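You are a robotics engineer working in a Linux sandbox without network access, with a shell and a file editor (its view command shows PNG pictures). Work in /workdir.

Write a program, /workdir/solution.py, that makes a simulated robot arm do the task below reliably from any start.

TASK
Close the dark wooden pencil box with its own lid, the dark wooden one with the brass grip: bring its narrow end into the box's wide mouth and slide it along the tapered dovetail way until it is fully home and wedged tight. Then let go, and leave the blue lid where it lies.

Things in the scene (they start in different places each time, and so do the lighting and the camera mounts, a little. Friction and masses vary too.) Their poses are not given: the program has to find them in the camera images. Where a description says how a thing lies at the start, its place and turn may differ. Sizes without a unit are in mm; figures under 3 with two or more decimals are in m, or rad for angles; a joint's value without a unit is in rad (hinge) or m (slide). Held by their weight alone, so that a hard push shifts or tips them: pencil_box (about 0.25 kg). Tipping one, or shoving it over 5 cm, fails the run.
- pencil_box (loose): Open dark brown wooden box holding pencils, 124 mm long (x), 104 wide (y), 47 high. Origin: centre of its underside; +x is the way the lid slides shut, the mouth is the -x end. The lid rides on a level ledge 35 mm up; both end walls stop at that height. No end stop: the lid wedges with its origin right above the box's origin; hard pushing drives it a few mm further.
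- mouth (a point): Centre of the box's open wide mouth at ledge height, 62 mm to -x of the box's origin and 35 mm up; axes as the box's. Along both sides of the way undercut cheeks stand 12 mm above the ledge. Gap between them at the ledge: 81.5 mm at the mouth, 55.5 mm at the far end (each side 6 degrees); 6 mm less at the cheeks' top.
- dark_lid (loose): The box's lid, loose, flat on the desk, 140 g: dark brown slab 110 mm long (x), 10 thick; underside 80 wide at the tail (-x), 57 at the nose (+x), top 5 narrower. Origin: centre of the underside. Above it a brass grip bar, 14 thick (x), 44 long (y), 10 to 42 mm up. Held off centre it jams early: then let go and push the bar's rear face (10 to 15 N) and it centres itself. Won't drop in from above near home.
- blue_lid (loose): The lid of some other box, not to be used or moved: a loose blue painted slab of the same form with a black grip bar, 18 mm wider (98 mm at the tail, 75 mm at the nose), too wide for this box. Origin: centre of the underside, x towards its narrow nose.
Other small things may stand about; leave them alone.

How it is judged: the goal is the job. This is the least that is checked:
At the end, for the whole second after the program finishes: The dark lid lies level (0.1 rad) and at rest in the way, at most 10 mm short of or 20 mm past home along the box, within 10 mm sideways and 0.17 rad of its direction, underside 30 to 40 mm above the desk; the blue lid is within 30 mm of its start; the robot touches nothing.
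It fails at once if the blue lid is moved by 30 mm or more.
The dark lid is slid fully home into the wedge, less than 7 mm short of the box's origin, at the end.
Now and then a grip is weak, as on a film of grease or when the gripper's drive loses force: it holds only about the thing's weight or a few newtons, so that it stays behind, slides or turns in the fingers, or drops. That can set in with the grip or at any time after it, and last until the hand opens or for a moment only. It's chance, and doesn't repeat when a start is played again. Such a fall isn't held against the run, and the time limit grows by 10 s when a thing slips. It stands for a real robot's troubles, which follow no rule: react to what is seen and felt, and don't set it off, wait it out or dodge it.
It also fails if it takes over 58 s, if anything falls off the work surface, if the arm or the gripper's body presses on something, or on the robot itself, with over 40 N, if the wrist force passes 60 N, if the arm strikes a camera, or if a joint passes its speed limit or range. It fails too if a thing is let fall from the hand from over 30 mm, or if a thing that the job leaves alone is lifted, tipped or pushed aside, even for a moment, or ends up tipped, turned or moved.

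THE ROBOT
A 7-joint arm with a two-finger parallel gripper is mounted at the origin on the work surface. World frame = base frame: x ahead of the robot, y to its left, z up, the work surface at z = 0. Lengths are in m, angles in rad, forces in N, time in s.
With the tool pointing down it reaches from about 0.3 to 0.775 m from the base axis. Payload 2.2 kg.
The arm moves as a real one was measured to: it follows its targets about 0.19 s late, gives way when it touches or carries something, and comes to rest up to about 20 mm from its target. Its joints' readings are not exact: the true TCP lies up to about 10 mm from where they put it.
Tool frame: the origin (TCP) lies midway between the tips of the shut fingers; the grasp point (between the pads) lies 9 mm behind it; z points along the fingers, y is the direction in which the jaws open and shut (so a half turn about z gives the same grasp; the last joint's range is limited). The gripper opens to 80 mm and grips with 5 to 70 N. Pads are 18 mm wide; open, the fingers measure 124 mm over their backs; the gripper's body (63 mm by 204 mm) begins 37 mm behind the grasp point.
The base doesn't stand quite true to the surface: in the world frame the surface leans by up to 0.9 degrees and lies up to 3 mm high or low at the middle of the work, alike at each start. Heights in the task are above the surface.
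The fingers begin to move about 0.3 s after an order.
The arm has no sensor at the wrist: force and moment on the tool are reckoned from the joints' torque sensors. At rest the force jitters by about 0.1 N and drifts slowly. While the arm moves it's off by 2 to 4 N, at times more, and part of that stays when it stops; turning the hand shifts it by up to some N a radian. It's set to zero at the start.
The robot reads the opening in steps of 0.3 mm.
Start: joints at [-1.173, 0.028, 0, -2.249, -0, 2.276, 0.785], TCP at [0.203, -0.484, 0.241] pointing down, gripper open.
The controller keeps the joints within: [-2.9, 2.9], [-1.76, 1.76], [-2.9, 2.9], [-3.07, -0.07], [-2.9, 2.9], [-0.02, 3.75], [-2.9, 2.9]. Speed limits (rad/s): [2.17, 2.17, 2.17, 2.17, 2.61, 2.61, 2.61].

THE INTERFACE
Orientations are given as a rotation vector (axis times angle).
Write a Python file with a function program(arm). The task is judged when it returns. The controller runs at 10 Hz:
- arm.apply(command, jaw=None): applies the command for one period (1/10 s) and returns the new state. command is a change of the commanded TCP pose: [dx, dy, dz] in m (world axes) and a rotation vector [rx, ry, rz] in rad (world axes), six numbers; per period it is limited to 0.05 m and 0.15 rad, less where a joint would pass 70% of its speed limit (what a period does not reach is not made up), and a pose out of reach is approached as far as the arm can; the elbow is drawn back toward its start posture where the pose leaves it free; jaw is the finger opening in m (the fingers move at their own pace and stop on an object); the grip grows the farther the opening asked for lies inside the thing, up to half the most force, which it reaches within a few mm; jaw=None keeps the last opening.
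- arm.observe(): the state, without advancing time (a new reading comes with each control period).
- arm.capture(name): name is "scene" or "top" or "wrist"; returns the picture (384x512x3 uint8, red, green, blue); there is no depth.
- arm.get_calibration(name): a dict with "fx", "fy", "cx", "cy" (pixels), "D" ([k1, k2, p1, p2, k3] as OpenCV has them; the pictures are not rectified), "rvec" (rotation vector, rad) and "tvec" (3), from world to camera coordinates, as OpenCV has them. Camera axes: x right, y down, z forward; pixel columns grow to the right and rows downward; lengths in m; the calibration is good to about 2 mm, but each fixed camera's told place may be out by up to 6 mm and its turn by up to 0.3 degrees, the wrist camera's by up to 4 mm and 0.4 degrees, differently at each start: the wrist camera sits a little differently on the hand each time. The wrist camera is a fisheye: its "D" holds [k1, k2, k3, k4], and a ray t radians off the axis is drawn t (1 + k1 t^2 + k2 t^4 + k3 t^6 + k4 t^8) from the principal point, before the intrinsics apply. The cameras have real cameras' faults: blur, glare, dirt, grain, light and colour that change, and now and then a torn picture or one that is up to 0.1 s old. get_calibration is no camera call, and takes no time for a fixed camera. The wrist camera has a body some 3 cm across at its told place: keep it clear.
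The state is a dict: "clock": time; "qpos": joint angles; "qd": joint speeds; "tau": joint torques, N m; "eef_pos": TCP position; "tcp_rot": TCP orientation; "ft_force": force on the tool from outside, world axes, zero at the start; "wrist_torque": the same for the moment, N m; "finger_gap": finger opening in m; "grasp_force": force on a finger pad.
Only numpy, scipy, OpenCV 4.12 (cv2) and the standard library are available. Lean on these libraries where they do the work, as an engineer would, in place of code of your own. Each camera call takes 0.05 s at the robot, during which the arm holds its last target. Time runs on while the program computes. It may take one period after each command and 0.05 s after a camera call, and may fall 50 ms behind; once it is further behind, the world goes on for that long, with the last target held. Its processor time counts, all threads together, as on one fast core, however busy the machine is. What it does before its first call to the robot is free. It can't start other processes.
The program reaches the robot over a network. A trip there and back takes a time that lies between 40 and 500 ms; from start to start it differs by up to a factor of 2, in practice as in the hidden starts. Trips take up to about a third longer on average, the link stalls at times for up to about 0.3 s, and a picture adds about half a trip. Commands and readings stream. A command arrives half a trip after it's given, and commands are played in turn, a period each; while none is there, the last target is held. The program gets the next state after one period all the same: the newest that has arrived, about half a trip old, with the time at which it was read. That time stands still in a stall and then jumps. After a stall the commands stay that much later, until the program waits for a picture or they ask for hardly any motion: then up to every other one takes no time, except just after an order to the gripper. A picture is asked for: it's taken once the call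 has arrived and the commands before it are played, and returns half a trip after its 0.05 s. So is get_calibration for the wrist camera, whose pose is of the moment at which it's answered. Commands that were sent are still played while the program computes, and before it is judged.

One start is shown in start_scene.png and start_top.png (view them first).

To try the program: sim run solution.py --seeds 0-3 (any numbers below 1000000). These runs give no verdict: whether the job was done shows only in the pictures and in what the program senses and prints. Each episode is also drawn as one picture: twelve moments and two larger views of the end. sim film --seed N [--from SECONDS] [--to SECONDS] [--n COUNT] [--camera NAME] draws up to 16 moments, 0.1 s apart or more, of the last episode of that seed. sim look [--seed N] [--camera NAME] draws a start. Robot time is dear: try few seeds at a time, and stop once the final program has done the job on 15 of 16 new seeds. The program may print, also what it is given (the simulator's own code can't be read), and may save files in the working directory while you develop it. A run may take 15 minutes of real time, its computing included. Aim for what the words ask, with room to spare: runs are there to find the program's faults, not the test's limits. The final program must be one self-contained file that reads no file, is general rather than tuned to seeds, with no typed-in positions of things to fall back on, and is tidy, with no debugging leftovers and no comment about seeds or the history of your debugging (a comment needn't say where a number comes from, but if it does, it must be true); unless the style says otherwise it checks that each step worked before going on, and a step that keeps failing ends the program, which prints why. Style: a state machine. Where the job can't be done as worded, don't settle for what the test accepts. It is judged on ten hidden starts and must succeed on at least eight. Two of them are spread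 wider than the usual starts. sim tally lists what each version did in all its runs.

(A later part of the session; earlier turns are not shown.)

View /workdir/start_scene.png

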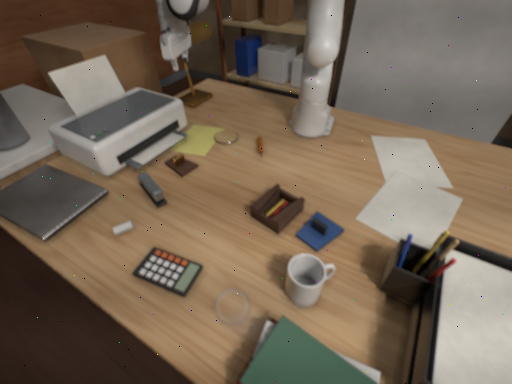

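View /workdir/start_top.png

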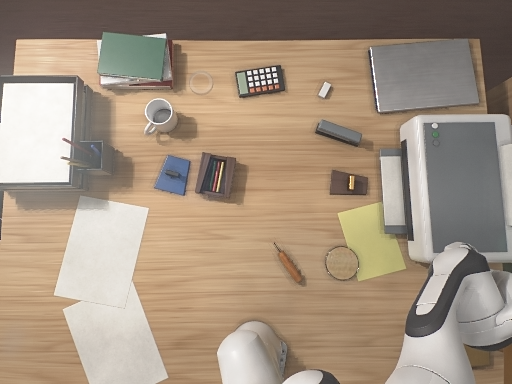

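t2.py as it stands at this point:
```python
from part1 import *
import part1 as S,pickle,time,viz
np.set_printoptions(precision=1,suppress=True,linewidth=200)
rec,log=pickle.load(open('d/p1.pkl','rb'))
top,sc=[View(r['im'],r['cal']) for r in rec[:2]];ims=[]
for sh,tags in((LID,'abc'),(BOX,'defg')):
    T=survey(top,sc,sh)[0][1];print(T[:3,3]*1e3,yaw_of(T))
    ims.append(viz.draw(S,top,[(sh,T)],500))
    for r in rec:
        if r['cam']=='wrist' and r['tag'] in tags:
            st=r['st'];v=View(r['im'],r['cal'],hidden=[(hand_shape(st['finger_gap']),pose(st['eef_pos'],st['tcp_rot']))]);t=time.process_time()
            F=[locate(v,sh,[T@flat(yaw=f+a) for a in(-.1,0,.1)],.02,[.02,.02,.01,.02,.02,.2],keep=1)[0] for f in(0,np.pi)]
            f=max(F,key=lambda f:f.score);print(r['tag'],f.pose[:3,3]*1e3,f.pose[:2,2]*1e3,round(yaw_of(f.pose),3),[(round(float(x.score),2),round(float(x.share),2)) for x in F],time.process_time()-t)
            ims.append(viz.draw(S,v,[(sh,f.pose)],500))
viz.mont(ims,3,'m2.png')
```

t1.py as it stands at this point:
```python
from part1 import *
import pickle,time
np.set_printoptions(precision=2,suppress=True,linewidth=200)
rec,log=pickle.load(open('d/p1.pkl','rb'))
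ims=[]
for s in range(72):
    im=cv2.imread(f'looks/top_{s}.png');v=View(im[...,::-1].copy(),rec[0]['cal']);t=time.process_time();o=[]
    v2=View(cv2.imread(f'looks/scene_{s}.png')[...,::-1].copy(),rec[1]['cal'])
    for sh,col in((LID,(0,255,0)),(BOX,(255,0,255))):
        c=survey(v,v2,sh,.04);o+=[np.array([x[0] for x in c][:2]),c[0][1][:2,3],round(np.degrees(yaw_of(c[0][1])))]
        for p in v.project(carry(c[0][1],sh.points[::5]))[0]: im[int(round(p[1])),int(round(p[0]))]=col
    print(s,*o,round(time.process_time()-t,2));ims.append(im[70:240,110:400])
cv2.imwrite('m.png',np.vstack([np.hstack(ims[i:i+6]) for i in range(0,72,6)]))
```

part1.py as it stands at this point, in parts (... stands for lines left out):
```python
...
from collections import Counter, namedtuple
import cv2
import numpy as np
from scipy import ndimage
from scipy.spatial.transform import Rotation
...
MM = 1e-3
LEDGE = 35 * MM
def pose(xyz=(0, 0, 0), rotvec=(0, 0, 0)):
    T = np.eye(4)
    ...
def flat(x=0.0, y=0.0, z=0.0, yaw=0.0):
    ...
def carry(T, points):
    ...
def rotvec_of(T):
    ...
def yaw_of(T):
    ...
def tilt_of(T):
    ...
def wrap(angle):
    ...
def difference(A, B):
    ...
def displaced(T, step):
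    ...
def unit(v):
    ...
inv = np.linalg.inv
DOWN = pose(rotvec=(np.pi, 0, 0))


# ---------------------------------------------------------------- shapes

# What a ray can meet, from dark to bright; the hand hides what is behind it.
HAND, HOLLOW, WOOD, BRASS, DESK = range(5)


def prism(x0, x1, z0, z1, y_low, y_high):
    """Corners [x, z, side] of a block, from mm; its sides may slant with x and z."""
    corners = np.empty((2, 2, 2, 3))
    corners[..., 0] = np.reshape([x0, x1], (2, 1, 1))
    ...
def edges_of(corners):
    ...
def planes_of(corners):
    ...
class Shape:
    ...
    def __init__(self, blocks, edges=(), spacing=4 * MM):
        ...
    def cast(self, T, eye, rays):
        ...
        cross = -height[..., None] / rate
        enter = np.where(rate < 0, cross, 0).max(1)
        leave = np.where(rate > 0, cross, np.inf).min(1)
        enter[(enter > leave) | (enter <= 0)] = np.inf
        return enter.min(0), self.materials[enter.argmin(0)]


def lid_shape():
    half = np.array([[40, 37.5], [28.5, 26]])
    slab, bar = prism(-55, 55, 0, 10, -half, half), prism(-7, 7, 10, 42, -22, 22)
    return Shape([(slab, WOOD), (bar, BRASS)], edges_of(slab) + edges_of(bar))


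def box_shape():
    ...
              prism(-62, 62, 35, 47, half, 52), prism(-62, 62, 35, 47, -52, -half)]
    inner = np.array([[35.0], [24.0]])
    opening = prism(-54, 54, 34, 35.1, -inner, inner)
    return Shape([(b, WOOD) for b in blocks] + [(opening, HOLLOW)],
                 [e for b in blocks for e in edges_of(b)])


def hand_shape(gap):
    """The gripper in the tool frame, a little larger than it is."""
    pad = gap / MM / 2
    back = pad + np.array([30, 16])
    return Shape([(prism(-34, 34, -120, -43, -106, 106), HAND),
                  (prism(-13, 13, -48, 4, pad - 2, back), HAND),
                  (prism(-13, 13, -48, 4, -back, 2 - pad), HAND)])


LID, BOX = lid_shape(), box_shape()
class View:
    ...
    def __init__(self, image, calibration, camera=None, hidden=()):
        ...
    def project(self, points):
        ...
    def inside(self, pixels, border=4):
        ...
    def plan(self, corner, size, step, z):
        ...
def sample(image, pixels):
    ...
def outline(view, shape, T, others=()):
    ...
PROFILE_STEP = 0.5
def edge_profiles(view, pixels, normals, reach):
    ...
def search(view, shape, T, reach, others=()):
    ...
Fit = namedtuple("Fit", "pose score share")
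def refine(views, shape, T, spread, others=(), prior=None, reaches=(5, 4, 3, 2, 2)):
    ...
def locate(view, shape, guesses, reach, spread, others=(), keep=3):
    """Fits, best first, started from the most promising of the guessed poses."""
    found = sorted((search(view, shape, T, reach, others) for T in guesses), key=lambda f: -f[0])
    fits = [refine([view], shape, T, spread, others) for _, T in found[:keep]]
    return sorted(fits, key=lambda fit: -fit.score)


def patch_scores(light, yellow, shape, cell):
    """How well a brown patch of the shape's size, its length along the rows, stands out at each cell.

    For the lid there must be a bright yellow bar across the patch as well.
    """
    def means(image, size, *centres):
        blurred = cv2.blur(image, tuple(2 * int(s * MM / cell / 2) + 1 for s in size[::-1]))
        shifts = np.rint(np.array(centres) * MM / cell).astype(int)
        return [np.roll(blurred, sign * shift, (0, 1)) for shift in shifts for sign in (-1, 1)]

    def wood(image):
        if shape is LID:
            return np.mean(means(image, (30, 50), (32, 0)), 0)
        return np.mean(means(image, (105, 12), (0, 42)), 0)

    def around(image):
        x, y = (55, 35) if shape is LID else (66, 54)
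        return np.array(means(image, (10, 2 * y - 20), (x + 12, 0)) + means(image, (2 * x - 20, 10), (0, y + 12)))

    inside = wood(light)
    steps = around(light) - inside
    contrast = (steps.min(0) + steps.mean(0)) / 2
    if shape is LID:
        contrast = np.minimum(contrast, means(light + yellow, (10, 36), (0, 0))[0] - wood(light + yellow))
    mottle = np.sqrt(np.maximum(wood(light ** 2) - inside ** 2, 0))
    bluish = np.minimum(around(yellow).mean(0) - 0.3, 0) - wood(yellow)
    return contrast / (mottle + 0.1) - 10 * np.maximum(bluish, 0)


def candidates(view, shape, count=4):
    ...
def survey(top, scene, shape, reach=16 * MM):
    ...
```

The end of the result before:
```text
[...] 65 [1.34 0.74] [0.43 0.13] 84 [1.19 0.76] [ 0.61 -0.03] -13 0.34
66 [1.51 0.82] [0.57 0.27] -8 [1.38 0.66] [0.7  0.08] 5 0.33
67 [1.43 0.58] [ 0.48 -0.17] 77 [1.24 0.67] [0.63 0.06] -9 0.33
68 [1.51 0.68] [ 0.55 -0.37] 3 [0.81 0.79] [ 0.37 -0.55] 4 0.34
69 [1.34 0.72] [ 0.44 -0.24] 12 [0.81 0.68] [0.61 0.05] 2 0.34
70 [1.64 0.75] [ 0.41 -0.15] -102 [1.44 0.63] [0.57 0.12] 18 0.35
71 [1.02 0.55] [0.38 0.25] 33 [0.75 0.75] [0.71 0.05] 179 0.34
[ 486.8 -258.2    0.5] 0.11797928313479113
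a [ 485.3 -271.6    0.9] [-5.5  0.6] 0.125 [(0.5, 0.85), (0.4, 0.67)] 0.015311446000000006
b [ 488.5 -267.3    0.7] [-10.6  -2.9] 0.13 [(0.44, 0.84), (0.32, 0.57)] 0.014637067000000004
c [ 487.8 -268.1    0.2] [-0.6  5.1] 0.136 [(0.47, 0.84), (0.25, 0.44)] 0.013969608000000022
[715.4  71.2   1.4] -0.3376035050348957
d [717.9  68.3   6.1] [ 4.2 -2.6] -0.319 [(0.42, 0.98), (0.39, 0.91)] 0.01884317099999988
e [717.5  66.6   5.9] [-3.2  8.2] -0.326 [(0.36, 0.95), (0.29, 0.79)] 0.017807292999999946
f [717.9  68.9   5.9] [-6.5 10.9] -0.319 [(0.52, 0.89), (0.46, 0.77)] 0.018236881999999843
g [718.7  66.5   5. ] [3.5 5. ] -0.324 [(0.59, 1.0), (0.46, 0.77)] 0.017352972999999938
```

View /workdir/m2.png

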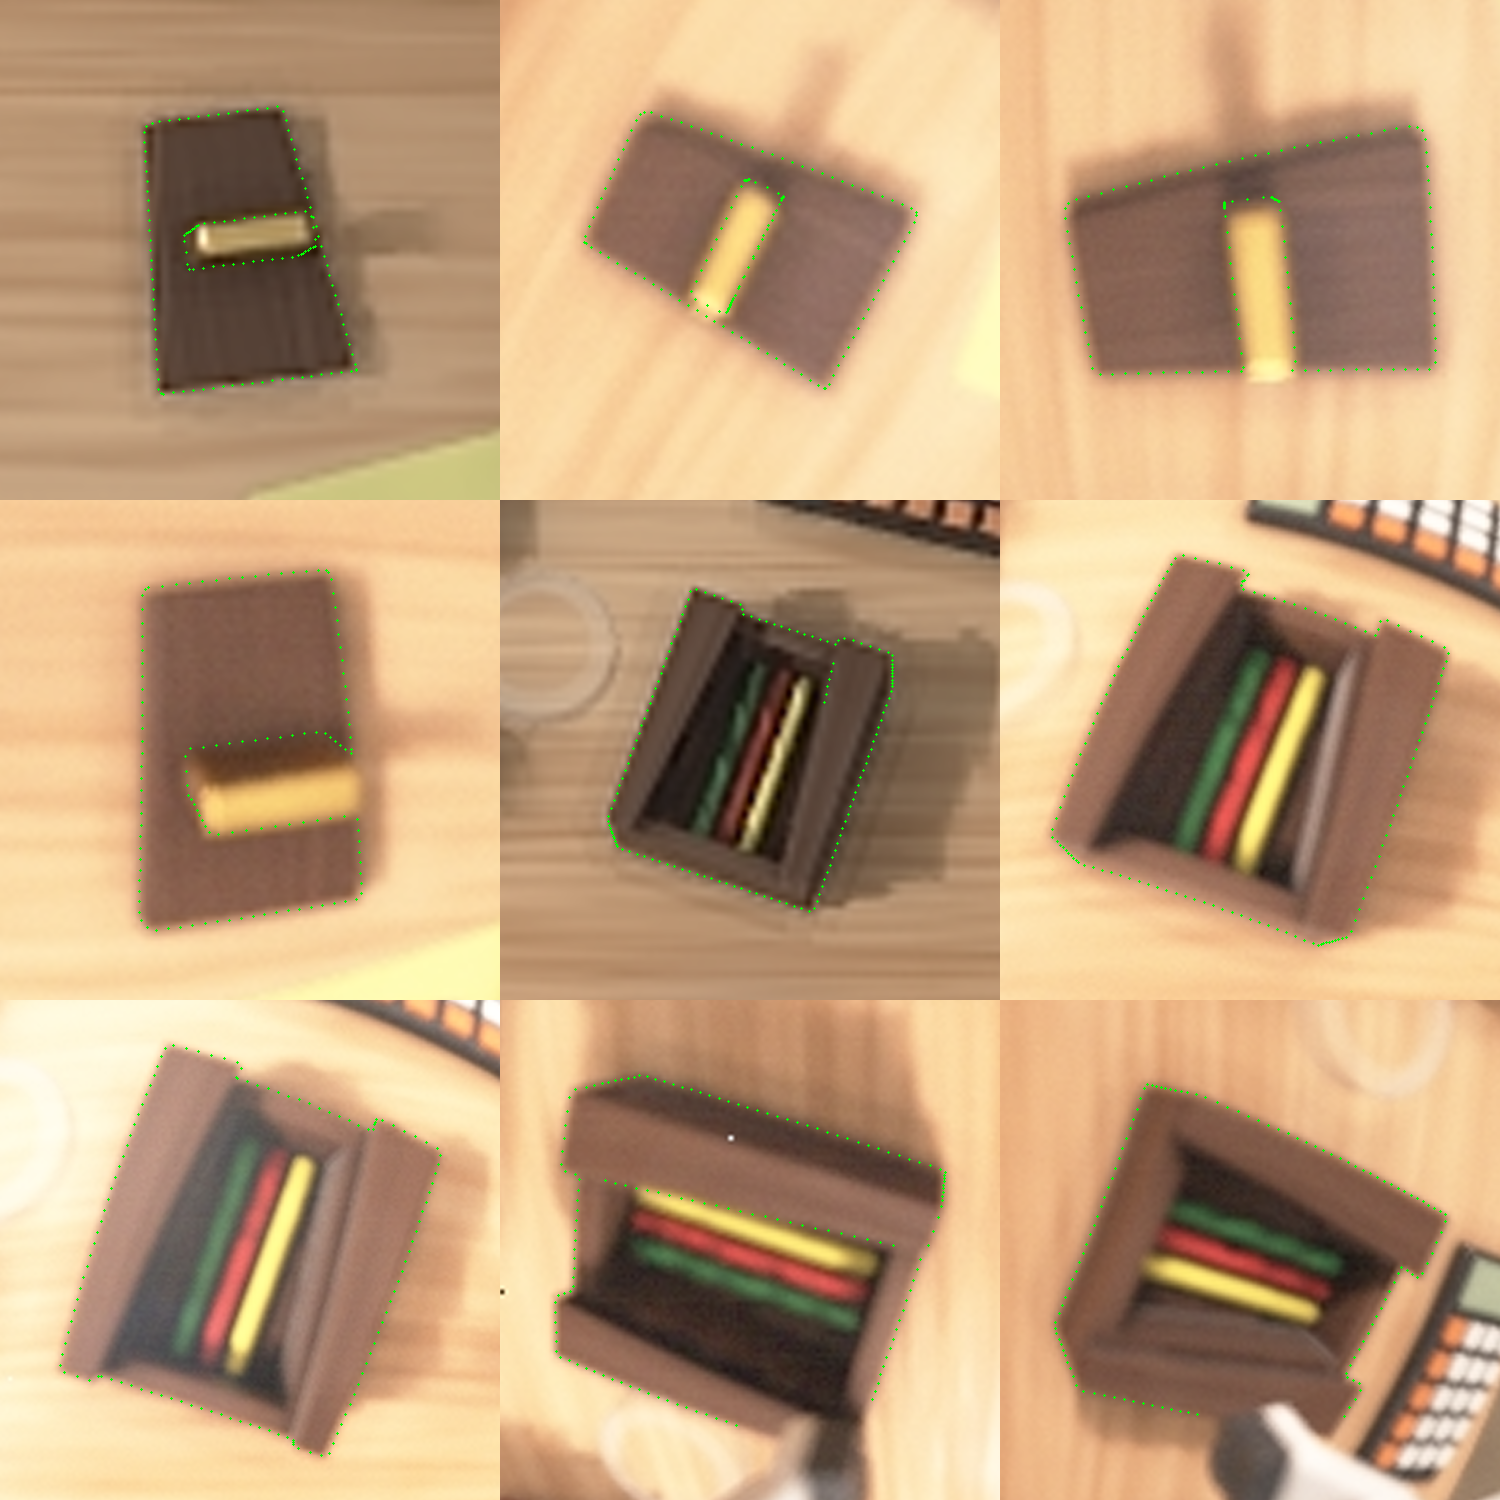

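```bash
cd /workdir; cat > p2.py <<'E'
import pickle,os
def program(arm):
    rec={n:(arm.capture(n),arm.get_calibration(n)) for n in('top','scene','wrist')};rec['st']=arm.observe()
    pickle.dump(rec,open('d/s_%02d.pkl'%sum(f.startswith('s_') for f in os.listdir('d')),'wb'));print(rec['st']['clock'])
E
for s in 4 14 19 20 27 28 33 36 38 39 43 48 49 53 58 62 64 68 69 71; do sim run p2.py --seeds $s | sed -n 4p; for f in d/s_*; do mv $f d/start$s.pkl; done; done | xargs
python3 - <<'E'
s=open('part1.py').read()
s=s.replace('''HAND, HOLLOW, WOOD, BRASS, DESK = range(5)''','''HAND, WOOD, RIM, BRASS, DESK = range(5)''')
a=s.index('def lid_shape');b=s.index('def hand_shape')
s=s[:a]+'''def top_skin(corners):
    """A thin block on a block's upper face, which is lit more than its sides."""
    return corners[:, [1, 1]] + np.array([[[0, 0, 0]], [[0, 0, 0.02 * MM]]])


def lid_shape():
    half = np.array([[40, 37.5], [28.5, 26]])
    slab, bar = prism(-55, 55, 0, 10, -half, half), prism(-7, 7, 10, 42, -22, 22)
    return Shape([(slab, WOOD), (bar, WOOD), (top_skin(bar), BRASS)], edges_of(slab) + edges_of(bar))


def box_shape():
    half = np.array([[40.75, 37.75], [27.75, 24.75]])
    cheeks = [prism(-62, 62, 35, 47, half, 52), prism(-62, 62, 35, 47, -52, -half)]
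    blocks = [prism(-62, 62, 0, 35, -52, 52), *cheeks]
    return Shape([(b, WOOD) for b in blocks] + [(top_skin(c), RIM) for c in cheeks],
                 [edge for b in blocks for edge in edges_of(b)])


'''+s[b:]
open('part1.py','w').write(s)
E
cat > t3.py <<'E'
import sys,importlib,pickle,glob,viz,numpy as np
S=importlib.import_module(sys.argv[1]);globals().update(vars(S))
np.set_printoptions(precision=2,suppress=True,linewidth=200);ims=[]
for f in sorted(glob.glob('d/start*.pkl')):
    r=pickle.load(open(f,'rb'));top,sc=View(*r['top']),View(*r['scene']);o=[]
    for sh in(LID,BOX):
        c=survey(top,sc,sh);o+=[np.array([x[0] for x in c][:2]),c[0][1][:2,3],round(np.degrees(yaw_of(c[0][1]))),c[1][1][:2,3],'|']
        ims+=[viz.draw(S,v,[(sh,c[0][1])],200,text=f[7:-4]) for v in(top,sc)]
    print(f,*o)
viz.mont(ims,8)
viz.mont([pickle.load(open(f,'rb'))['wrist'][0][...,::-1] for f in sorted(glob.glob('d/start*.pkl'))],4,'m2.png')
E
python3 t2.py; python3 t3.py part1
```

View /workdir/m.png

View /workdir/m2.png

```text
0.375 0.3667 0.6417 0.4083 0.4833 0.4833 0.4333 0.3667 0.3583 0.4 0.4917 0.3833 0.425 0.525 0.5083 0.5917 0.3917 0.3583 0.45 0.3833
[ 487.  -258.     0.7] 0.11467427049672592
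a [ 485.2 -271.6    1.2] [-2.9  5.8] 0.126 [(0.55, 0.95), (0.37, 0.64)] 0.014010447999999953
b [ 488.5 -267.1    0.6] [-10.4   4.3] 0.13 [(0.51, 0.96), (0.29, 0.51)] 0.014920056999999987
c [ 487.7 -268.     0.2] [-2.7  8.2] 0.138 [(0.54, 0.94), (0.35, 0.56)] 0.01274863000000015
[716.   71.8   0.3] -0.34666193134435325
d [718.   68.2   5.9] [4.  3.3] -0.321 [(0.41, 0.94), (0.28, 0.64)] 0.020451959000000075
e [717.6  66.7   5. ] [-5.4 17.4] -0.328 [(0.32, 0.81), (0.19, 0.51)] 0.019386979999999943
f [717.9  68.9   5.9] [-5.7 11.3] -0.318 [(0.53, 0.88), (0.42, 0.72)] 0.019989429999999864
g [718.9  66.4   4.7] [1.9 8.9] -0.326 [(0.5, 0.83), (0.38, 0.66)] 0.01966976900000006
d/start14.pkl [1.5 0.6] [0.44 0.31] -98 [0.45 0.59] | [0.66 0.65] [0.69 0.02] -4 [ 0.35 -0.59] |
d/start19.pkl [1.93 0.48] [0.47 0.31] -10 [0.5  0.58] | [1.07 0.77] [0.69 0.15] -18 [ 0.33 -0.59] |
d/start20.pkl [1.42 0.75] [0.51 0.26] 135 [0.49 0.03] | [1.26 0.67] [0.52 0.05] 1 [ 0.54 -0.44] |
d/start27.pkl [1.68 0.7 ] [ 0.37 -0.23] -102 [ 0.08 -0.54] | [0.65 0.57] [0.54 0.23] -25 [ 0.07 -0.51] |
d/start28.pkl [1.74 0.66] [ 0.44 -0.3 ] 13 [ 0.65 -0.04] | [0.74 0.65] [ 0.32 -0.59] -90 [0.45 0.28] |
d/start33.pkl [1.75 0.53] [ 0.46 -0.19] 83 [ 0.06 -0.54] | [0.7  0.53] [ 0.32 -0.6 ] -90 [ 0.04 -0.5 ] |
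d/start36.pkl [1.74 0.73] [ 0.56 -0.31] -7 [ 0.49 -0.1 ] | [1.09 0.62] [ 0.52 -0.1 ] -4 [ 0.44 -0.44] |
d/start38.pkl [1.66 0.53] [0.41 0.23] 155 [0.46 0.58] | [0.71 0.61] [ 0.33 -0.59] 90 [0.43 0.6 ] |
d/start39.pkl [1.88 0.7 ] [0.37 0.28] 159 [0.63 0.05] | [1.14 0.62] [0.6  0.07] -8 [ 0.33 -0.6 ] |
d/start4.pkl [1.28 0.45] [ 0.6  -0.24] 45 [0.7  0.32] | [0.7  0.67] [ 0.33 -0.59] -90 [0.51 0.21] |
d/start43.pkl [1.43 0.71] [ 0.46 -0.23] -152 [0.53 0.52] | [1.06 0.57] [ 0.58 -0.06] 13 [ 0.03 -0.49] |
d/start48.pkl [1.44 0.45] [0.44 0.35] 158 [ 0.07 -0.53] | [0.68 0.66] [ 0.51 -0.27] -35 [ 0.33 -0.6 ] |
d/start49.pkl [1.39 0.6 ] [ 0.51 -0.36] -100 [0.54 0.51] | [1.45 0.68] [ 0.53 -0.08] -13 [ 0.33 -0.59] |
d/start53.pkl [1.35 0.6 ] [0.5  0.14] 117 [ 0.08 -0.56] | [0.65 0.56] [ 0.49 -0.44] -180 [ 0.32 -0.6 ] |
d/start58.pkl [1.43 0.8 ] [0.6 0.3] 68 [0.54 0.52] | [0.69 0.64] [ 0.34 -0.6 ] -90 [ 0.49 -0.22] |
d/start62.pkl [1.39 0.5 ] [0.58 0.32] 65 [ 0.05 -0.53] | [0.64 0.55] [ 0.47 -0.44] -180 [ 0.04 -0.5 ] |
d/start64.pkl [1.27 0.71] [0.61 0.2 ] -96 [0.55 0.53] | [0.86 0.67] [ 0.71 -0.08] -7 [ 0.34 -0.59] |
d/start68.pkl [1.77 0.55] [ 0.55 -0.33] 2 [0.46 0.58] | [0.61 0.49] [ 0.34 -0.59] -89 [ 0.07 -0.49] |
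d/start69.pkl [1.52 0.78] [ 0.43 -0.23] 13 [0.53 0.52] | [0.7  0.53] [0.6  0.06] 3 [ 0.6 -0.6] |
d/start71.pkl [1.55 0.79] [0.37 0.28] 32 [0.74 0.1 ] | [1.17 0.59] [0.7 0.1] 5 [ 0.31 -0.6 ] |
```

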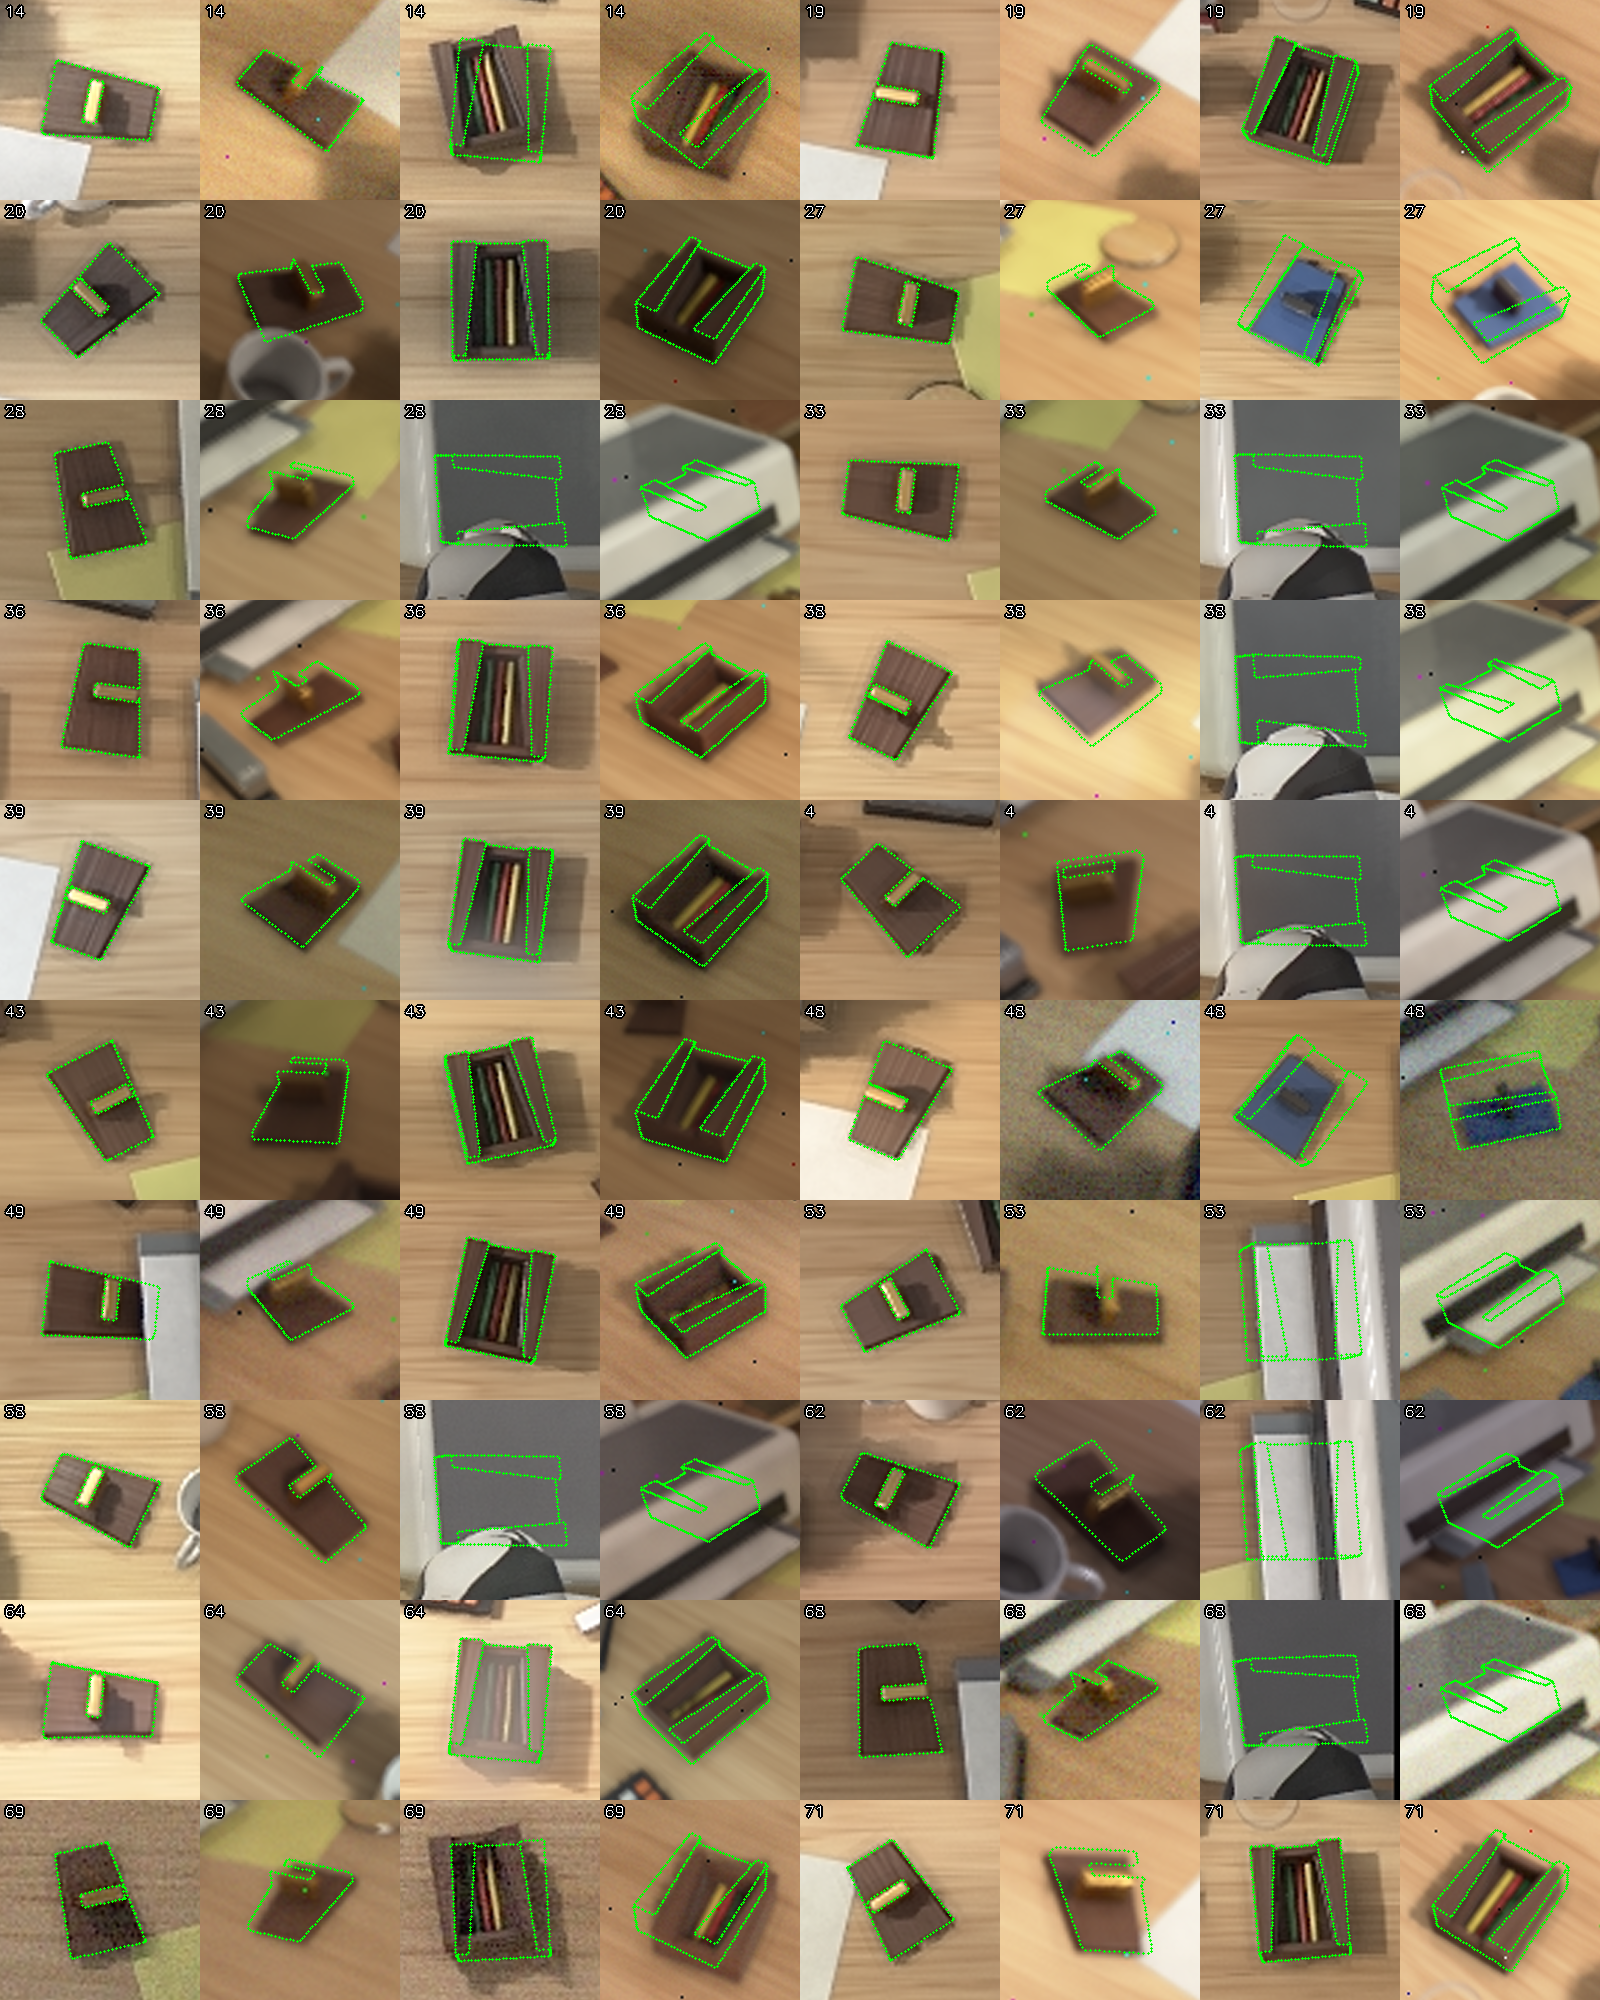

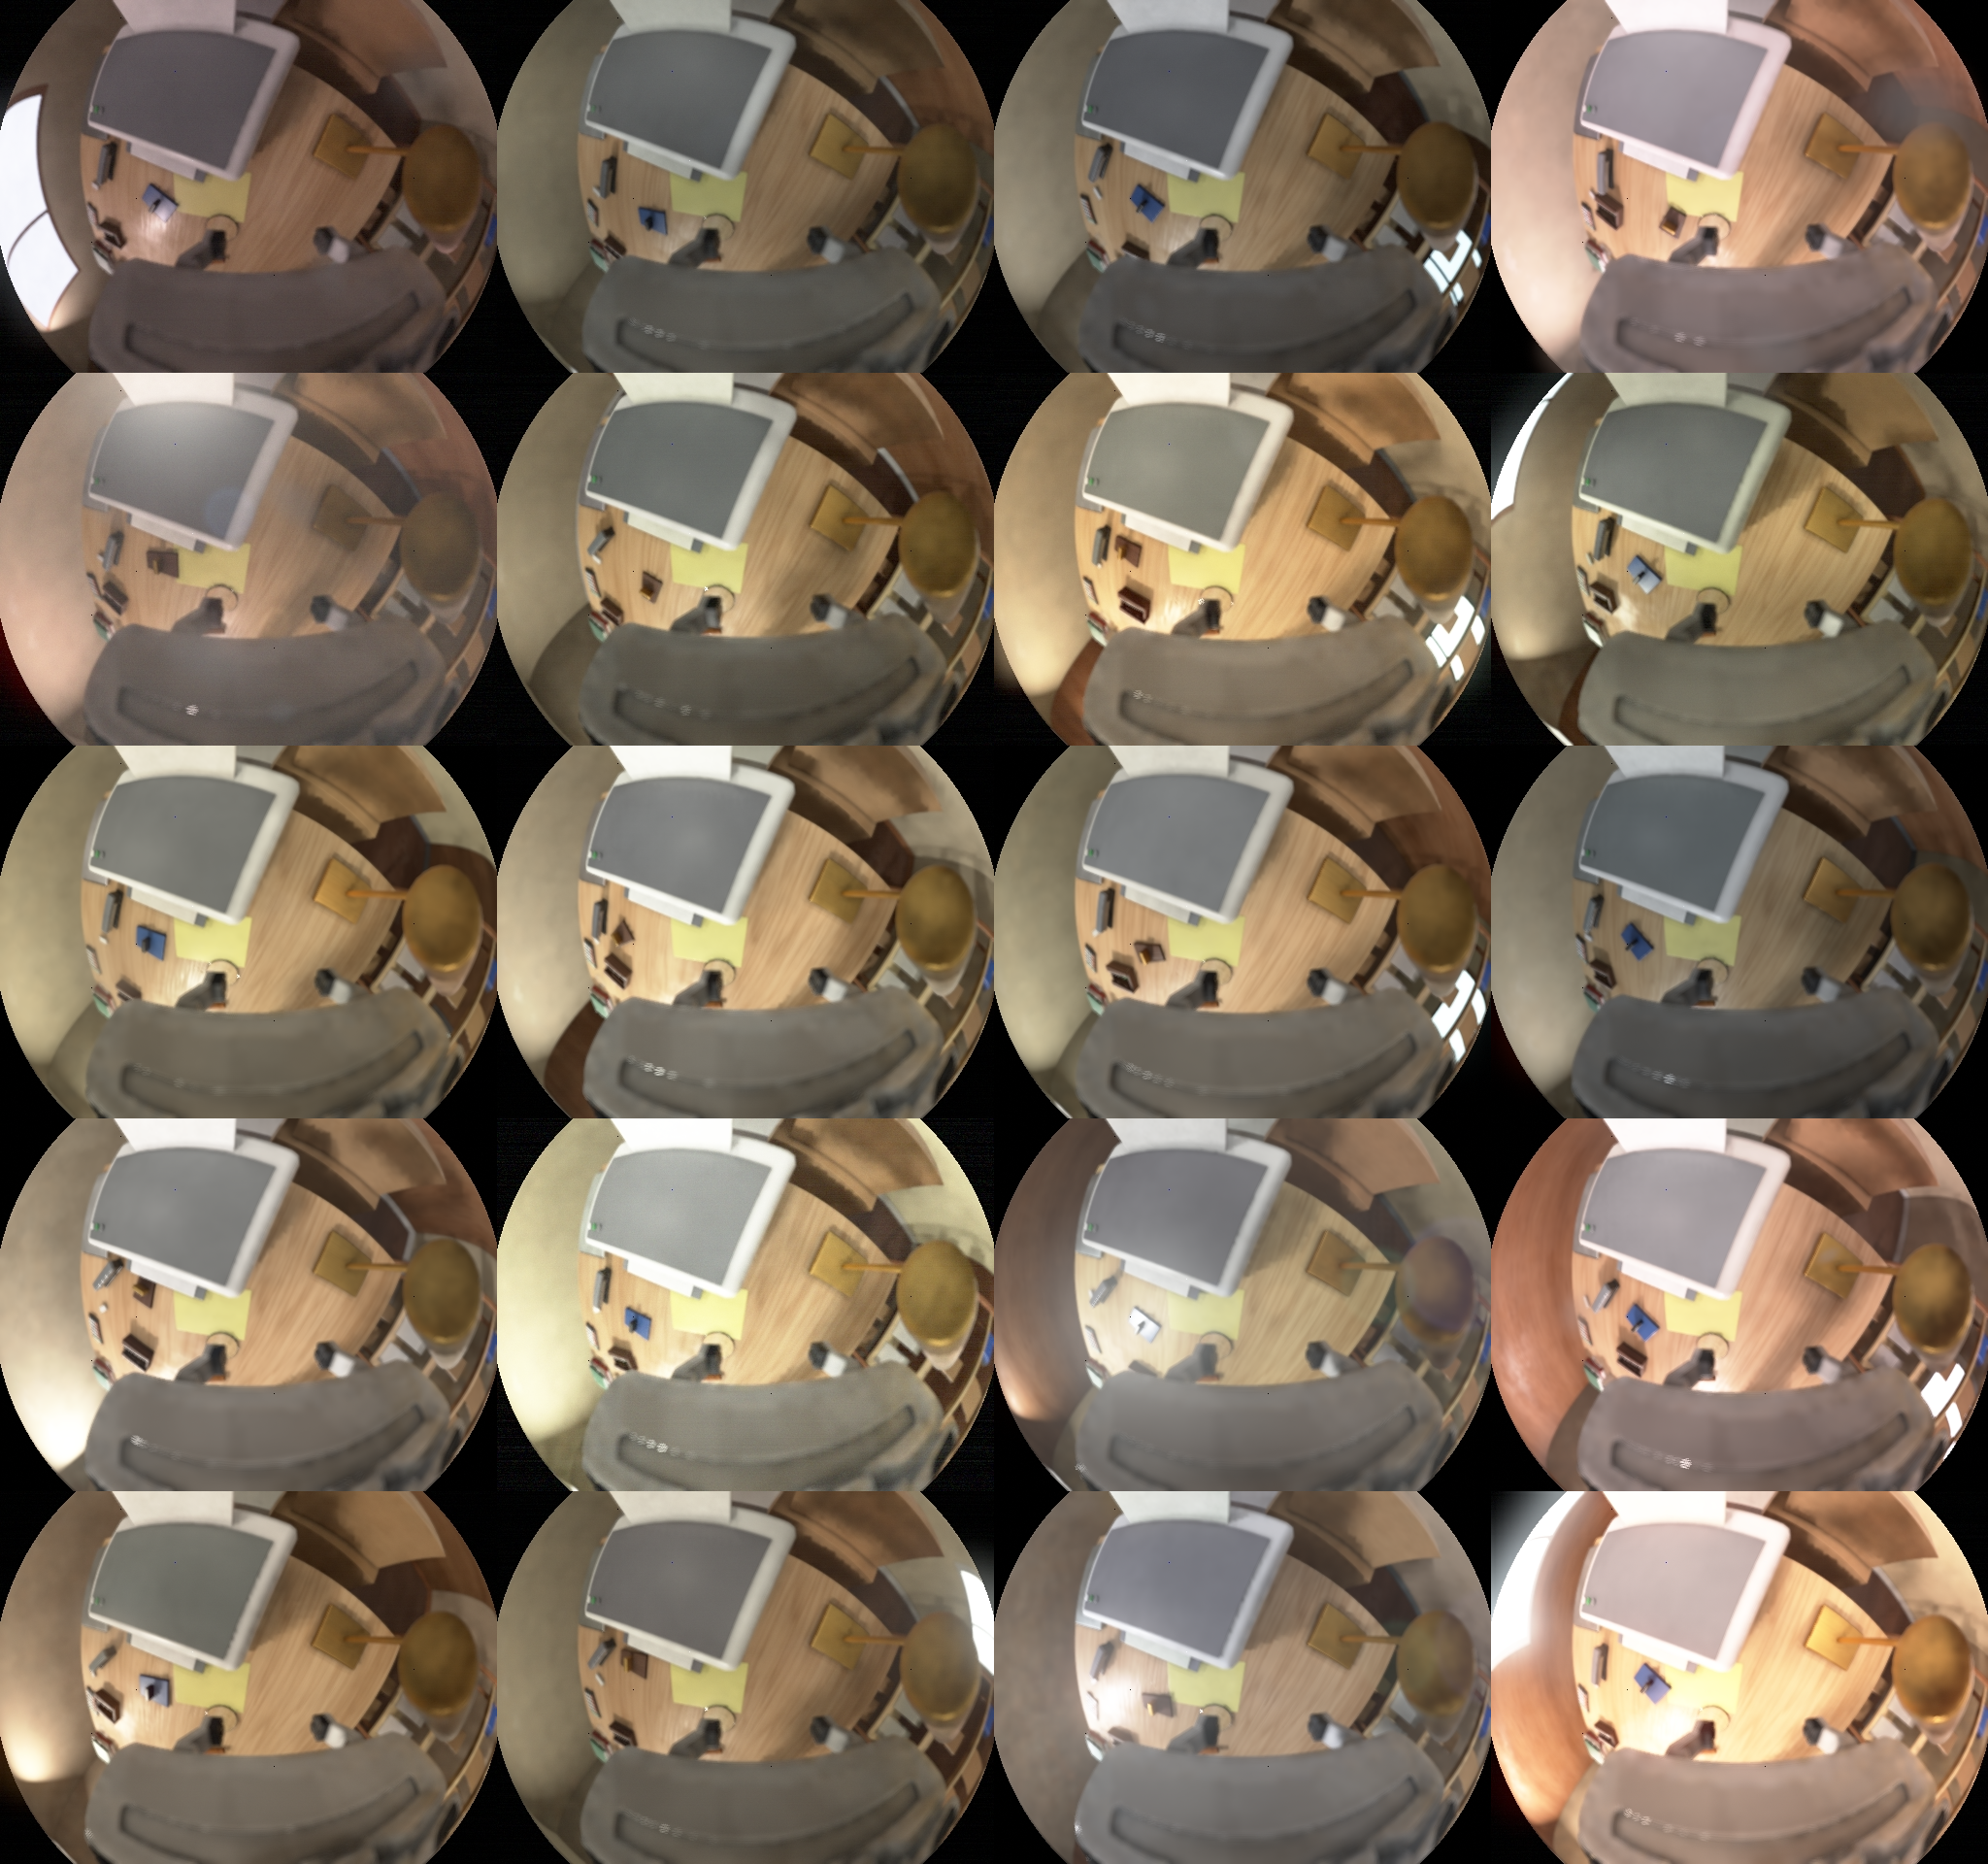

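```bash
cd /workdir; python3 - <<'E'
s=open('part1.py').read()
a=s.index('def patch_scores')
s=s[:a]+'''CELL = 5 * MM


def block_means(plan, size, *centres):
    """Means of a plan over blocks of a size (mm) lying at the given offsets (mm) from each cell."""
    blurred = cv2.blur(plan, tuple(2 * int(s * MM / CELL / 2) + 1 for s in size[::-1]))
    return np.array([np.roll(blurred, -np.rint(np.array(c) * MM / CELL).astype(int), (0, 1)) for c in centres])


def lid_likeness(light, yellow):
    """Marks of a lid along the plan's rows: an even, dark, not blue slab with a bright yellow bar across it."""
    def slab(plan):
        return block_means(plan, (30, 50), (32, 0), (-32, 0)).mean(0)

    around = np.vstack([block_means(light, (10, 50), (67, 0), (-67, 0)),
                        block_means(light, (90, 10), (0, 47), (0, -47))]) - slab(light)
    bar = block_means(light + yellow, (10, 36), (0, 0))[0] - slab(light + yellow)
    mottle = np.sqrt(np.maximum(slab(light ** 2) - slab(light) ** 2, 0))
    contrast = np.minimum((around.min(0) + around.mean(0)) / 2, bar)
    return 0.2 * contrast / (mottle + 0.1) + 2 * np.minimum(slab(yellow) + 0.1, 0)


def box_likeness(light, yellow):
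    """Marks of a box along the plan's rows: four dark, not blue walls with lengthwise stripes between them."""
    def rises(axis, sign):
        rise = np.maximum(sign * (np.roll(light, -1, axis) - np.roll(light, 1, axis)), 0)
        return ndimage.maximum_filter1d(rise ** 2 / (rise ** 2 + 0.12 ** 2), 3, axis)

    left, right = rises(1, 1), rises(1, -1)
    marks = np.vstack([block_means(rises(0, 1), (0, 90), (65, 0)), block_means(rises(0, -1), (0, 90), (-65, 0)),
                       block_means(left, (110, 0), (0, 53)), block_means(right, (110, 0), (0, -53)),
                       block_means(np.maximum(left, right), (70, 40), (0, 0))])
    walls = block_means(yellow, (100, 10), (0, 42), (0, -42)).mean(0)
    return (marks.min(0) + marks.mean(0)) / 2 + 2 * np.minimum(walls + 0.1, 0)


def candidates(view, likeness, count=4):
    """(score, rough pose up to a half turn) of the best matches within the arm's reach."""
    half = 120
    corner, size = np.array([0.45, 0.0]) - half * CELL, (2 * half + 1,) * 2
    red, green, blue = cv2.split(np.log(view.plan(corner, size, CELL, 20 * MM) + 10))
    light = (red + green) / 2
    yaws, scores = np.arange(0, np.pi, np.pi / 18), []
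    for yaw in yaws:
        turn = cv2.getRotationMatrix2D((half, half), -np.degrees(yaw), 1)
        turned = [cv2.warpAffine(m, turn, size, borderMode=cv2.BORDER_REPLICATE) for m in (light, light - blue)]
        scores.append(cv2.warpAffine(likeness(*turned), turn, size, flags=cv2.INTER_LINEAR | cv2.WARP_INVERSE_MAP))
    best, which = np.max(scores, 0), np.argmax(scores, 0)
    places = np.moveaxis(np.indices(size), 0, -1) * CELL + corner
    distance = np.linalg.norm(places, axis=-1)
    peaks = np.argwhere((best == ndimage.maximum_filter(best, 17)) & (best > 0) & (distance > 0.25) & (distance < 0.85))
    peaks = sorted(map(tuple, peaks), key=lambda p: -best[p])[:count]
    return [(best[p], flat(*places[p], yaw=yaws[which[p]])) for p in peaks]


def survey(top, scene, shape, reach=14 * MM):
    """(score, pose) of the places where the fixed cameras see the shape, best first."""
    spread = [20 * MM, 20 * MM, 3 * MM, 0.01, 0.01, 0.3]
    ranked = []
    for score, guess in candidates(top, lid_likeness if shape is LID else box_likeness):
        above = locate(top, shape, [guess, guess @ flat(yaw=np.pi)], 14 * MM, spread)[0]
        aside = locate(scene, shape, [above.pose], reach, spread)[0]
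        ranked.append((score + above.score + aside.score, above.pose))
    return sorted(ranked, key=lambda r: -r[0])
'''
open('part1.py','w').write(s)
E
python3 t3.py part1; sed -i 's/,sh,.04)/,sh)/' t1.py; python3 t1.py
```

```text
d/start14.pkl [1.5  0.63] [0.44 0.31] -98 [0.66 0.03] | [1.17 0.84] [ 0.69 -0.01] 17 [0.54 0.52] |
d/start19.pkl [1.97 0.44] [0.47 0.31] -10 [0.72 0.3 ] | [1.45 1.17] [0.69 0.15] -18 [ 0.81 -0.01] |
d/start20.pkl [1.42 0.75] [0.51 0.26] 135 [0.49 0.03] | [1.29 0.87] [ 0.86 -0.06] -75 [0.53 0.5 ] |
d/start27.pkl [1.7 0.7] [ 0.37 -0.23] -102 [ 0.09 -0.54] | [1.23 1.02] [ 0.86 -0.  ] 89 [0.55 0.51] |
d/start28.pkl [1.72 0.68] [ 0.44 -0.3 ] 13 [ 0.65 -0.04] | [1.31 0.99] [ 0.67 -0.03] -19 [ 0.44 -0.33] |
d/start33.pkl [1.75 0.49] [ 0.46 -0.19] 83 [0.54 0.52] | [1.17 1.13] [ 0.84 -0.04] 97 [0.54 0.49] |
d/start36.pkl [1.74 0.73] [ 0.56 -0.31] -7 [ 0.49 -0.1 ] | [1.55 1.27] [ 0.52 -0.1 ] -4 [0.86 0.04] |
d/start38.pkl [1.67 0.48] [0.41 0.23] 155 [ 0.08 -0.53] | [0.92 0.74] [0.55 0.51] 176 [0.41 0.2 ] |
d/start39.pkl [1.96 0.74] [0.37 0.28] 159 [0.64 0.05] | [1.11 0.9 ] [0.6  0.02] -1 [0.57 0.48] |
d/start4.pkl [1.3  0.46] [ 0.6  -0.24] 45 [0.7  0.32] | [1.32 0.7 ] [ 0.62 -0.07] -17 [ 0.62 -0.25] |
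d/start43.pkl [1.43 0.71] [ 0.46 -0.23] -152 [0.53 0.52] | [1.45 1.18] [ 0.58 -0.06] 13 [ 0.83 -0.03] |
d/start48.pkl [1.43 0.61] [0.44 0.35] 158 [ 0.14 -0.59] | [1.23 0.86] [ 0.7  -0.01] 7 [0.54 0.5 ] |
d/start49.pkl [1.39 0.71] [ 0.51 -0.36] -100 [ 0.5  -0.08] | [1.89 1.25] [ 0.53 -0.08] -13 [ 0.84 -0.05] |
d/start53.pkl [1.35 0.5 ] [0.5  0.14] 117 [ 0.18 -0.61] | [1.14 0.9 ] [0.83 0.02] -95 [ 0.62 -0.02] |
d/start58.pkl [1.43 0.83] [0.6 0.3] 68 [0.54 0.52] | [1.27 1.16] [0.84 0.02] 99 [0.46 0.01] |
d/start62.pkl [1.4  0.49] [0.58 0.32] 65 [ 0.06 -0.53] | [1.43 1.11] [ 0.51 -0.05] -8 [0.52 0.51] |
d/start64.pkl [1.27 0.7 ] [0.61 0.2 ] -96 [0.55 0.53] | [0.84 0.67] [0.56 0.48] 90 [ 0.44 -0.27] |
d/start68.pkl [1.77 0.55] [ 0.55 -0.33] 2 [0.55 0.53] | [1.23 0.91] [0.86 0.  ] -81 [0.54 0.5 ] |
d/start69.pkl [1.52 0.78] [ 0.43 -0.23] 13 [0.53 0.52] | [1.39 1.21] [0.61 0.08] 9 [ 0.81 -0.03] |
d/start71.pkl [1.55 0.66] [0.37 0.28] 32 [0.67 0.08] | [1.3 1. ] [0.7  0.05] -177 [0.54 0.51] |
0 [2.1 0.8] [ 0.49 -0.26] 7 [1.88 0.72] [0.72 0.07] -20 0.29
1 [1.65 0.81] [ 0.55 -0.32] -100 [1.66 1.19] [0.64 0.01] 12 0.23
2 [1.75 0.6 ] [ 0.49 -0.25] -26 [1.65 1.08] [0.62 0.05] -18 0.22
3 [1.22 0.71] [ 0.53 -0.35] 59 [1.38 1.1 ] [ 0.65 -0.14] 1 0.23
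4 [1.1  0.68] [ 0.59 -0.26] 44 [1.18 1.14] [ 0.62 -0.09] -18 0.23
5 [1.83 0.92] [0.41 0.15] 33 [1.77 0.87] [0.62 0.11] -8 0.23
6 [1.54 0.77] [0.5  0.28] 19 [1.49 1.18] [ 0.54 -0.04] 14 0.24
7 [1.31 0.49] [ 0.53 -0.34] -31 [1.62 1.15] [0.51 0.11] -13 0.23
8 [1.45 0.84] [0.51 0.29] 126 [1.56 0.97] [ 0.72 -0.03] 9 0.24
9 [1.61 0.66] [0.55 0.19] -137 [1.68 1.19] [ 0.56 -0.06] 11 0.24
10 [1.61 0.66] [ 0.43 -0.28] -121 [1.55 1.11] [ 0.6  -0.07] -16 0.25
11 [1.03 0.73] [0.43 0.16] 30 [1.44 0.94] [ 0.48 -0.09] -19 0.25
12 [1.65 0.67] [ 0.43 -0.3 ] 56 [1.24 1.03] [0.49 0.17] -14 0.25
13 [1.33 0.72] [ 0.52 -0.32] 42 [1.31 0.7 ] [ 0.6  -0.06] -9 0.26
14 [1.  0.6] [0.48 0.31] -100 [1.22 0.88] [0.72 0.01] -174 0.25
15 [1.21 0.66] [0.44 0.16] -131 [1.25 1.23] [ 0.56 -0.07] -26 0.27
16 [1.23 0.6 ] [ 0.53 -0.13] 84 [1.41 1.1 ] [0.63 0.01] -5 0.25
17 [1.63 0.65] [0.51 0.25] 13 [1.21 1.14] [ 0.82 -0.07] -105 0.25
18 [1.15 0.66] [0.5  0.25] 134 [1.36 1.07] [ 0.53 -0.07] -19 0.25
19 [1.96 0.68] [0.47 0.3 ] -10 [1.12 1.08] [0.68 0.12] 157 0.25
20 [1.05 0.74] [0.53 0.27] 134 [1.49 0.93] [0.53 0.06] 1 0.24
21 [1.51 0.76] [0.49 0.26] -136 [1.6  1.19] [0.54 0.06] -16 0.24
22 [1.29 0.81] [0.56 0.31] -5 [1.39 0.88] [ 0.51 -0.14] 6 0.25
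23 [1.23 0.69] [ 0.44 -0.33] -33 [1.14 0.84] [ 0.69 -0.03] -23 0.25
24 [1.62 0.8 ] [ 0.44 -0.19] -139 [1.58 1.09] [ 0.67 -0.04] -1 0.26
25 [1.36 0.64] [ 0.42 -0.25] -135 [1.66 0.79] [ 0.71 -0.18] -5 0.25
26 [1.42 0.74] [0.44 0.26] -28 [1.18 1.12] [ 0.85 -0.02] 86 0.25
27 [1.17 0.59] [ 0.38 -0.23] -103 [1.04 0.85] [0.58 0.48] 174 0.26
28 [1.35 0.61] [ 0.42 -0.32] 11 [1.19 1.05] [ 0.66 -0.06] -19 0.26
29 [1.4  0.74] [ 0.46 -0.18] -96 [1.45 0.95] [0.5  0.01] -8 0.25
30 [1.16 0.7 ] [0.44 0.21] -168 [1.2  1.08] [ 0.83 -0.03] 81 0.25
31 [1.1  0.66] [ 0.52 -0.19] 44 [1.82 0.96] [ 0.64 -0.03] -3 0.25
32 [1.04 0.58] [0.55 0.28] -173 [0.92 0.72] [ 0.59 -0.09] 170 0.25
33 [1.39 0.69] [ 0.48 -0.21] 81 [1.06 0.93] [0.58 0.47] -2 0.25
34 [1.31 0.83] [0.43 0.23] 40 [1.68 1.15] [0.51 0.04] 4 0.26
35 [1.87 0.85] [0.35 0.24] 159 [1.6  1.24] [ 0.59 -0.11] 18 0.26
36 [1.33 0.74] [ 0.56 -0.29] -9 [1.2  0.91] [ 0.52 -0.09] -6 0.26
37 [1.27 0.62] [ 0.39 -0.34] -13 [1.48 1.18] [0.68 0.01] -171 0.26
38 [1.28 0.71] [0.44 0.2 ] 154 [0.83 0.66] [0.58 0.48] 174 0.26
39 [1.97 0.76] [0.38 0.27] 159 [1.11 1.1 ] [0.6  0.04] -13 0.25
40 [1.29 0.69] [0.42 0.19] -111 [1.57 1.09] [0.57 0.05] -18 0.25
41 [1.61 0.79] [0.42 0.24] -40 [1.18 0.7 ] [0.71 0.1 ] 7 0.25
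42 [1.68 0.54] [ 0.45 -0.31] -123 [1.37 1.28] [ 0.63 -0.07] 5 0.25
43 [1.44 0.58] [ 0.46 -0.24] -153 [1.29 1.25] [ 0.85 -0.04] -104 0.24
44 [1.36 0.63] [ 0.42 -0.13] 53 [1.28 1.17] [ 0.59 -0.13] 20 0.24
45 [0.98 0.5 ] [0.38 0.24] -94 [1.2  1.07] [0.55 0.49] -180 0.25
46 [1.22 0.7 ] [ 0.5  -0.18] -140 [1.45 1.09] [ 0.66 -0.08] 4 0.25
47 [1.72 0.65] [ 0.62 -0.19] 99 [1.4  0.78] [0.63 0.06] -15 0.24
48 [1.03 0.53] [0.46 0.33] 156 [1.08 0.81] [ 0.71 -0.03] 5 0.24
49 [0.96 0.68] [ 0.51 -0.37] -99 [1.75 1.22] [ 0.53 -0.1 ] -12 0.24
50 [1.41 0.68] [ 0.52 -0.22] -157 [1.59 1.08] [0.56 0.07] 19 0.24
51 [1.28 0.55] [0.39 0.28] -18 [1.23 1.19] [ 0.57 -0.13] -13 0.25
52 [1.84 0.63] [ 0.42 -0.17] -4 [1.47 1.17] [ 0.59 -0.07] -20 0.25
53 [1.33 0.62] [0.52 0.16] 118 [0.96 0.77] [ 0.65 -0.  ] 37 0.25
54 [1.61 0.62] [0.58 0.17] -97 [1.71 1.07] [0.69 0.04] 3 0.24
55 [1.28 0.69] [0.46 0.27] -48 [1.28 0.68] [0.71 0.06] -12 0.25
56 [1.62 0.61] [ 0.61 -0.35] 15 [1.53 1.03] [ 0.7 -0.1] 9 0.25
57 [0.91 0.72] [0.52 0.12] 91 [1.19 0.71] [ 0.65 -0.05] 0 0.26
58 [0.99 0.64] [0.59 0.26] 67 [1.16 1.13] [ 0.82 -0.01] -83 0.25
59 [0.89 0.49] [0.42 0.35] -81 [1.16 1.11] [0.63 0.15] -7 0.25
60 [1.61 0.68] [ 0.41 -0.32] 83 [1.23 0.95] [ 0.84 -0.03] -93 0.27
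61 [1.07 0.65] [0.4  0.22] 52 [1.27 1.04] [ 0.52 -0.06] 7 0.28
62 [1.19 0.62] [0.59 0.31] 66 [1.43 1.03] [ 0.53 -0.05] -8 0.26
63 [1.45 0.81] [ 0.5  -0.16] -28 [1.47 1.3 ] [0.55 0.18] 1 0.26
64 [0.89 0.64] [0.6  0.19] -95 [0.79 0.77] [0.55 0.47] 92 0.25
65 [1.01 0.68] [0.43 0.13] 84 [1.3  1.09] [ 0.85 -0.07] 89 0.27
66 [1.82 0.84] [0.57 0.27] -8 [1.24 1.21] [0.7  0.06] -1 0.26
67 [1.52 0.57] [ 0.48 -0.17] 77 [1.63 1.12] [0.63 0.06] -9 0.25
68 [1.4  0.67] [ 0.55 -0.37] 3 [1.17 1.06] [ 0.85 -0.05] 101 0.24
69 [1.47 0.63] [ 0.44 -0.24] 12 [1.22 1.19] [ 0.83 -0.04] 76 0.25
70 [1.79 0.66] [ 0.41 -0.15] -102 [1.22 1.16] [ 0.83 -0.01] 78 0.25
71 [1.04 0.54] [0.38 0.25] 33 [1.19 0.9 ] [0.72 0.03] -178 0.25
```

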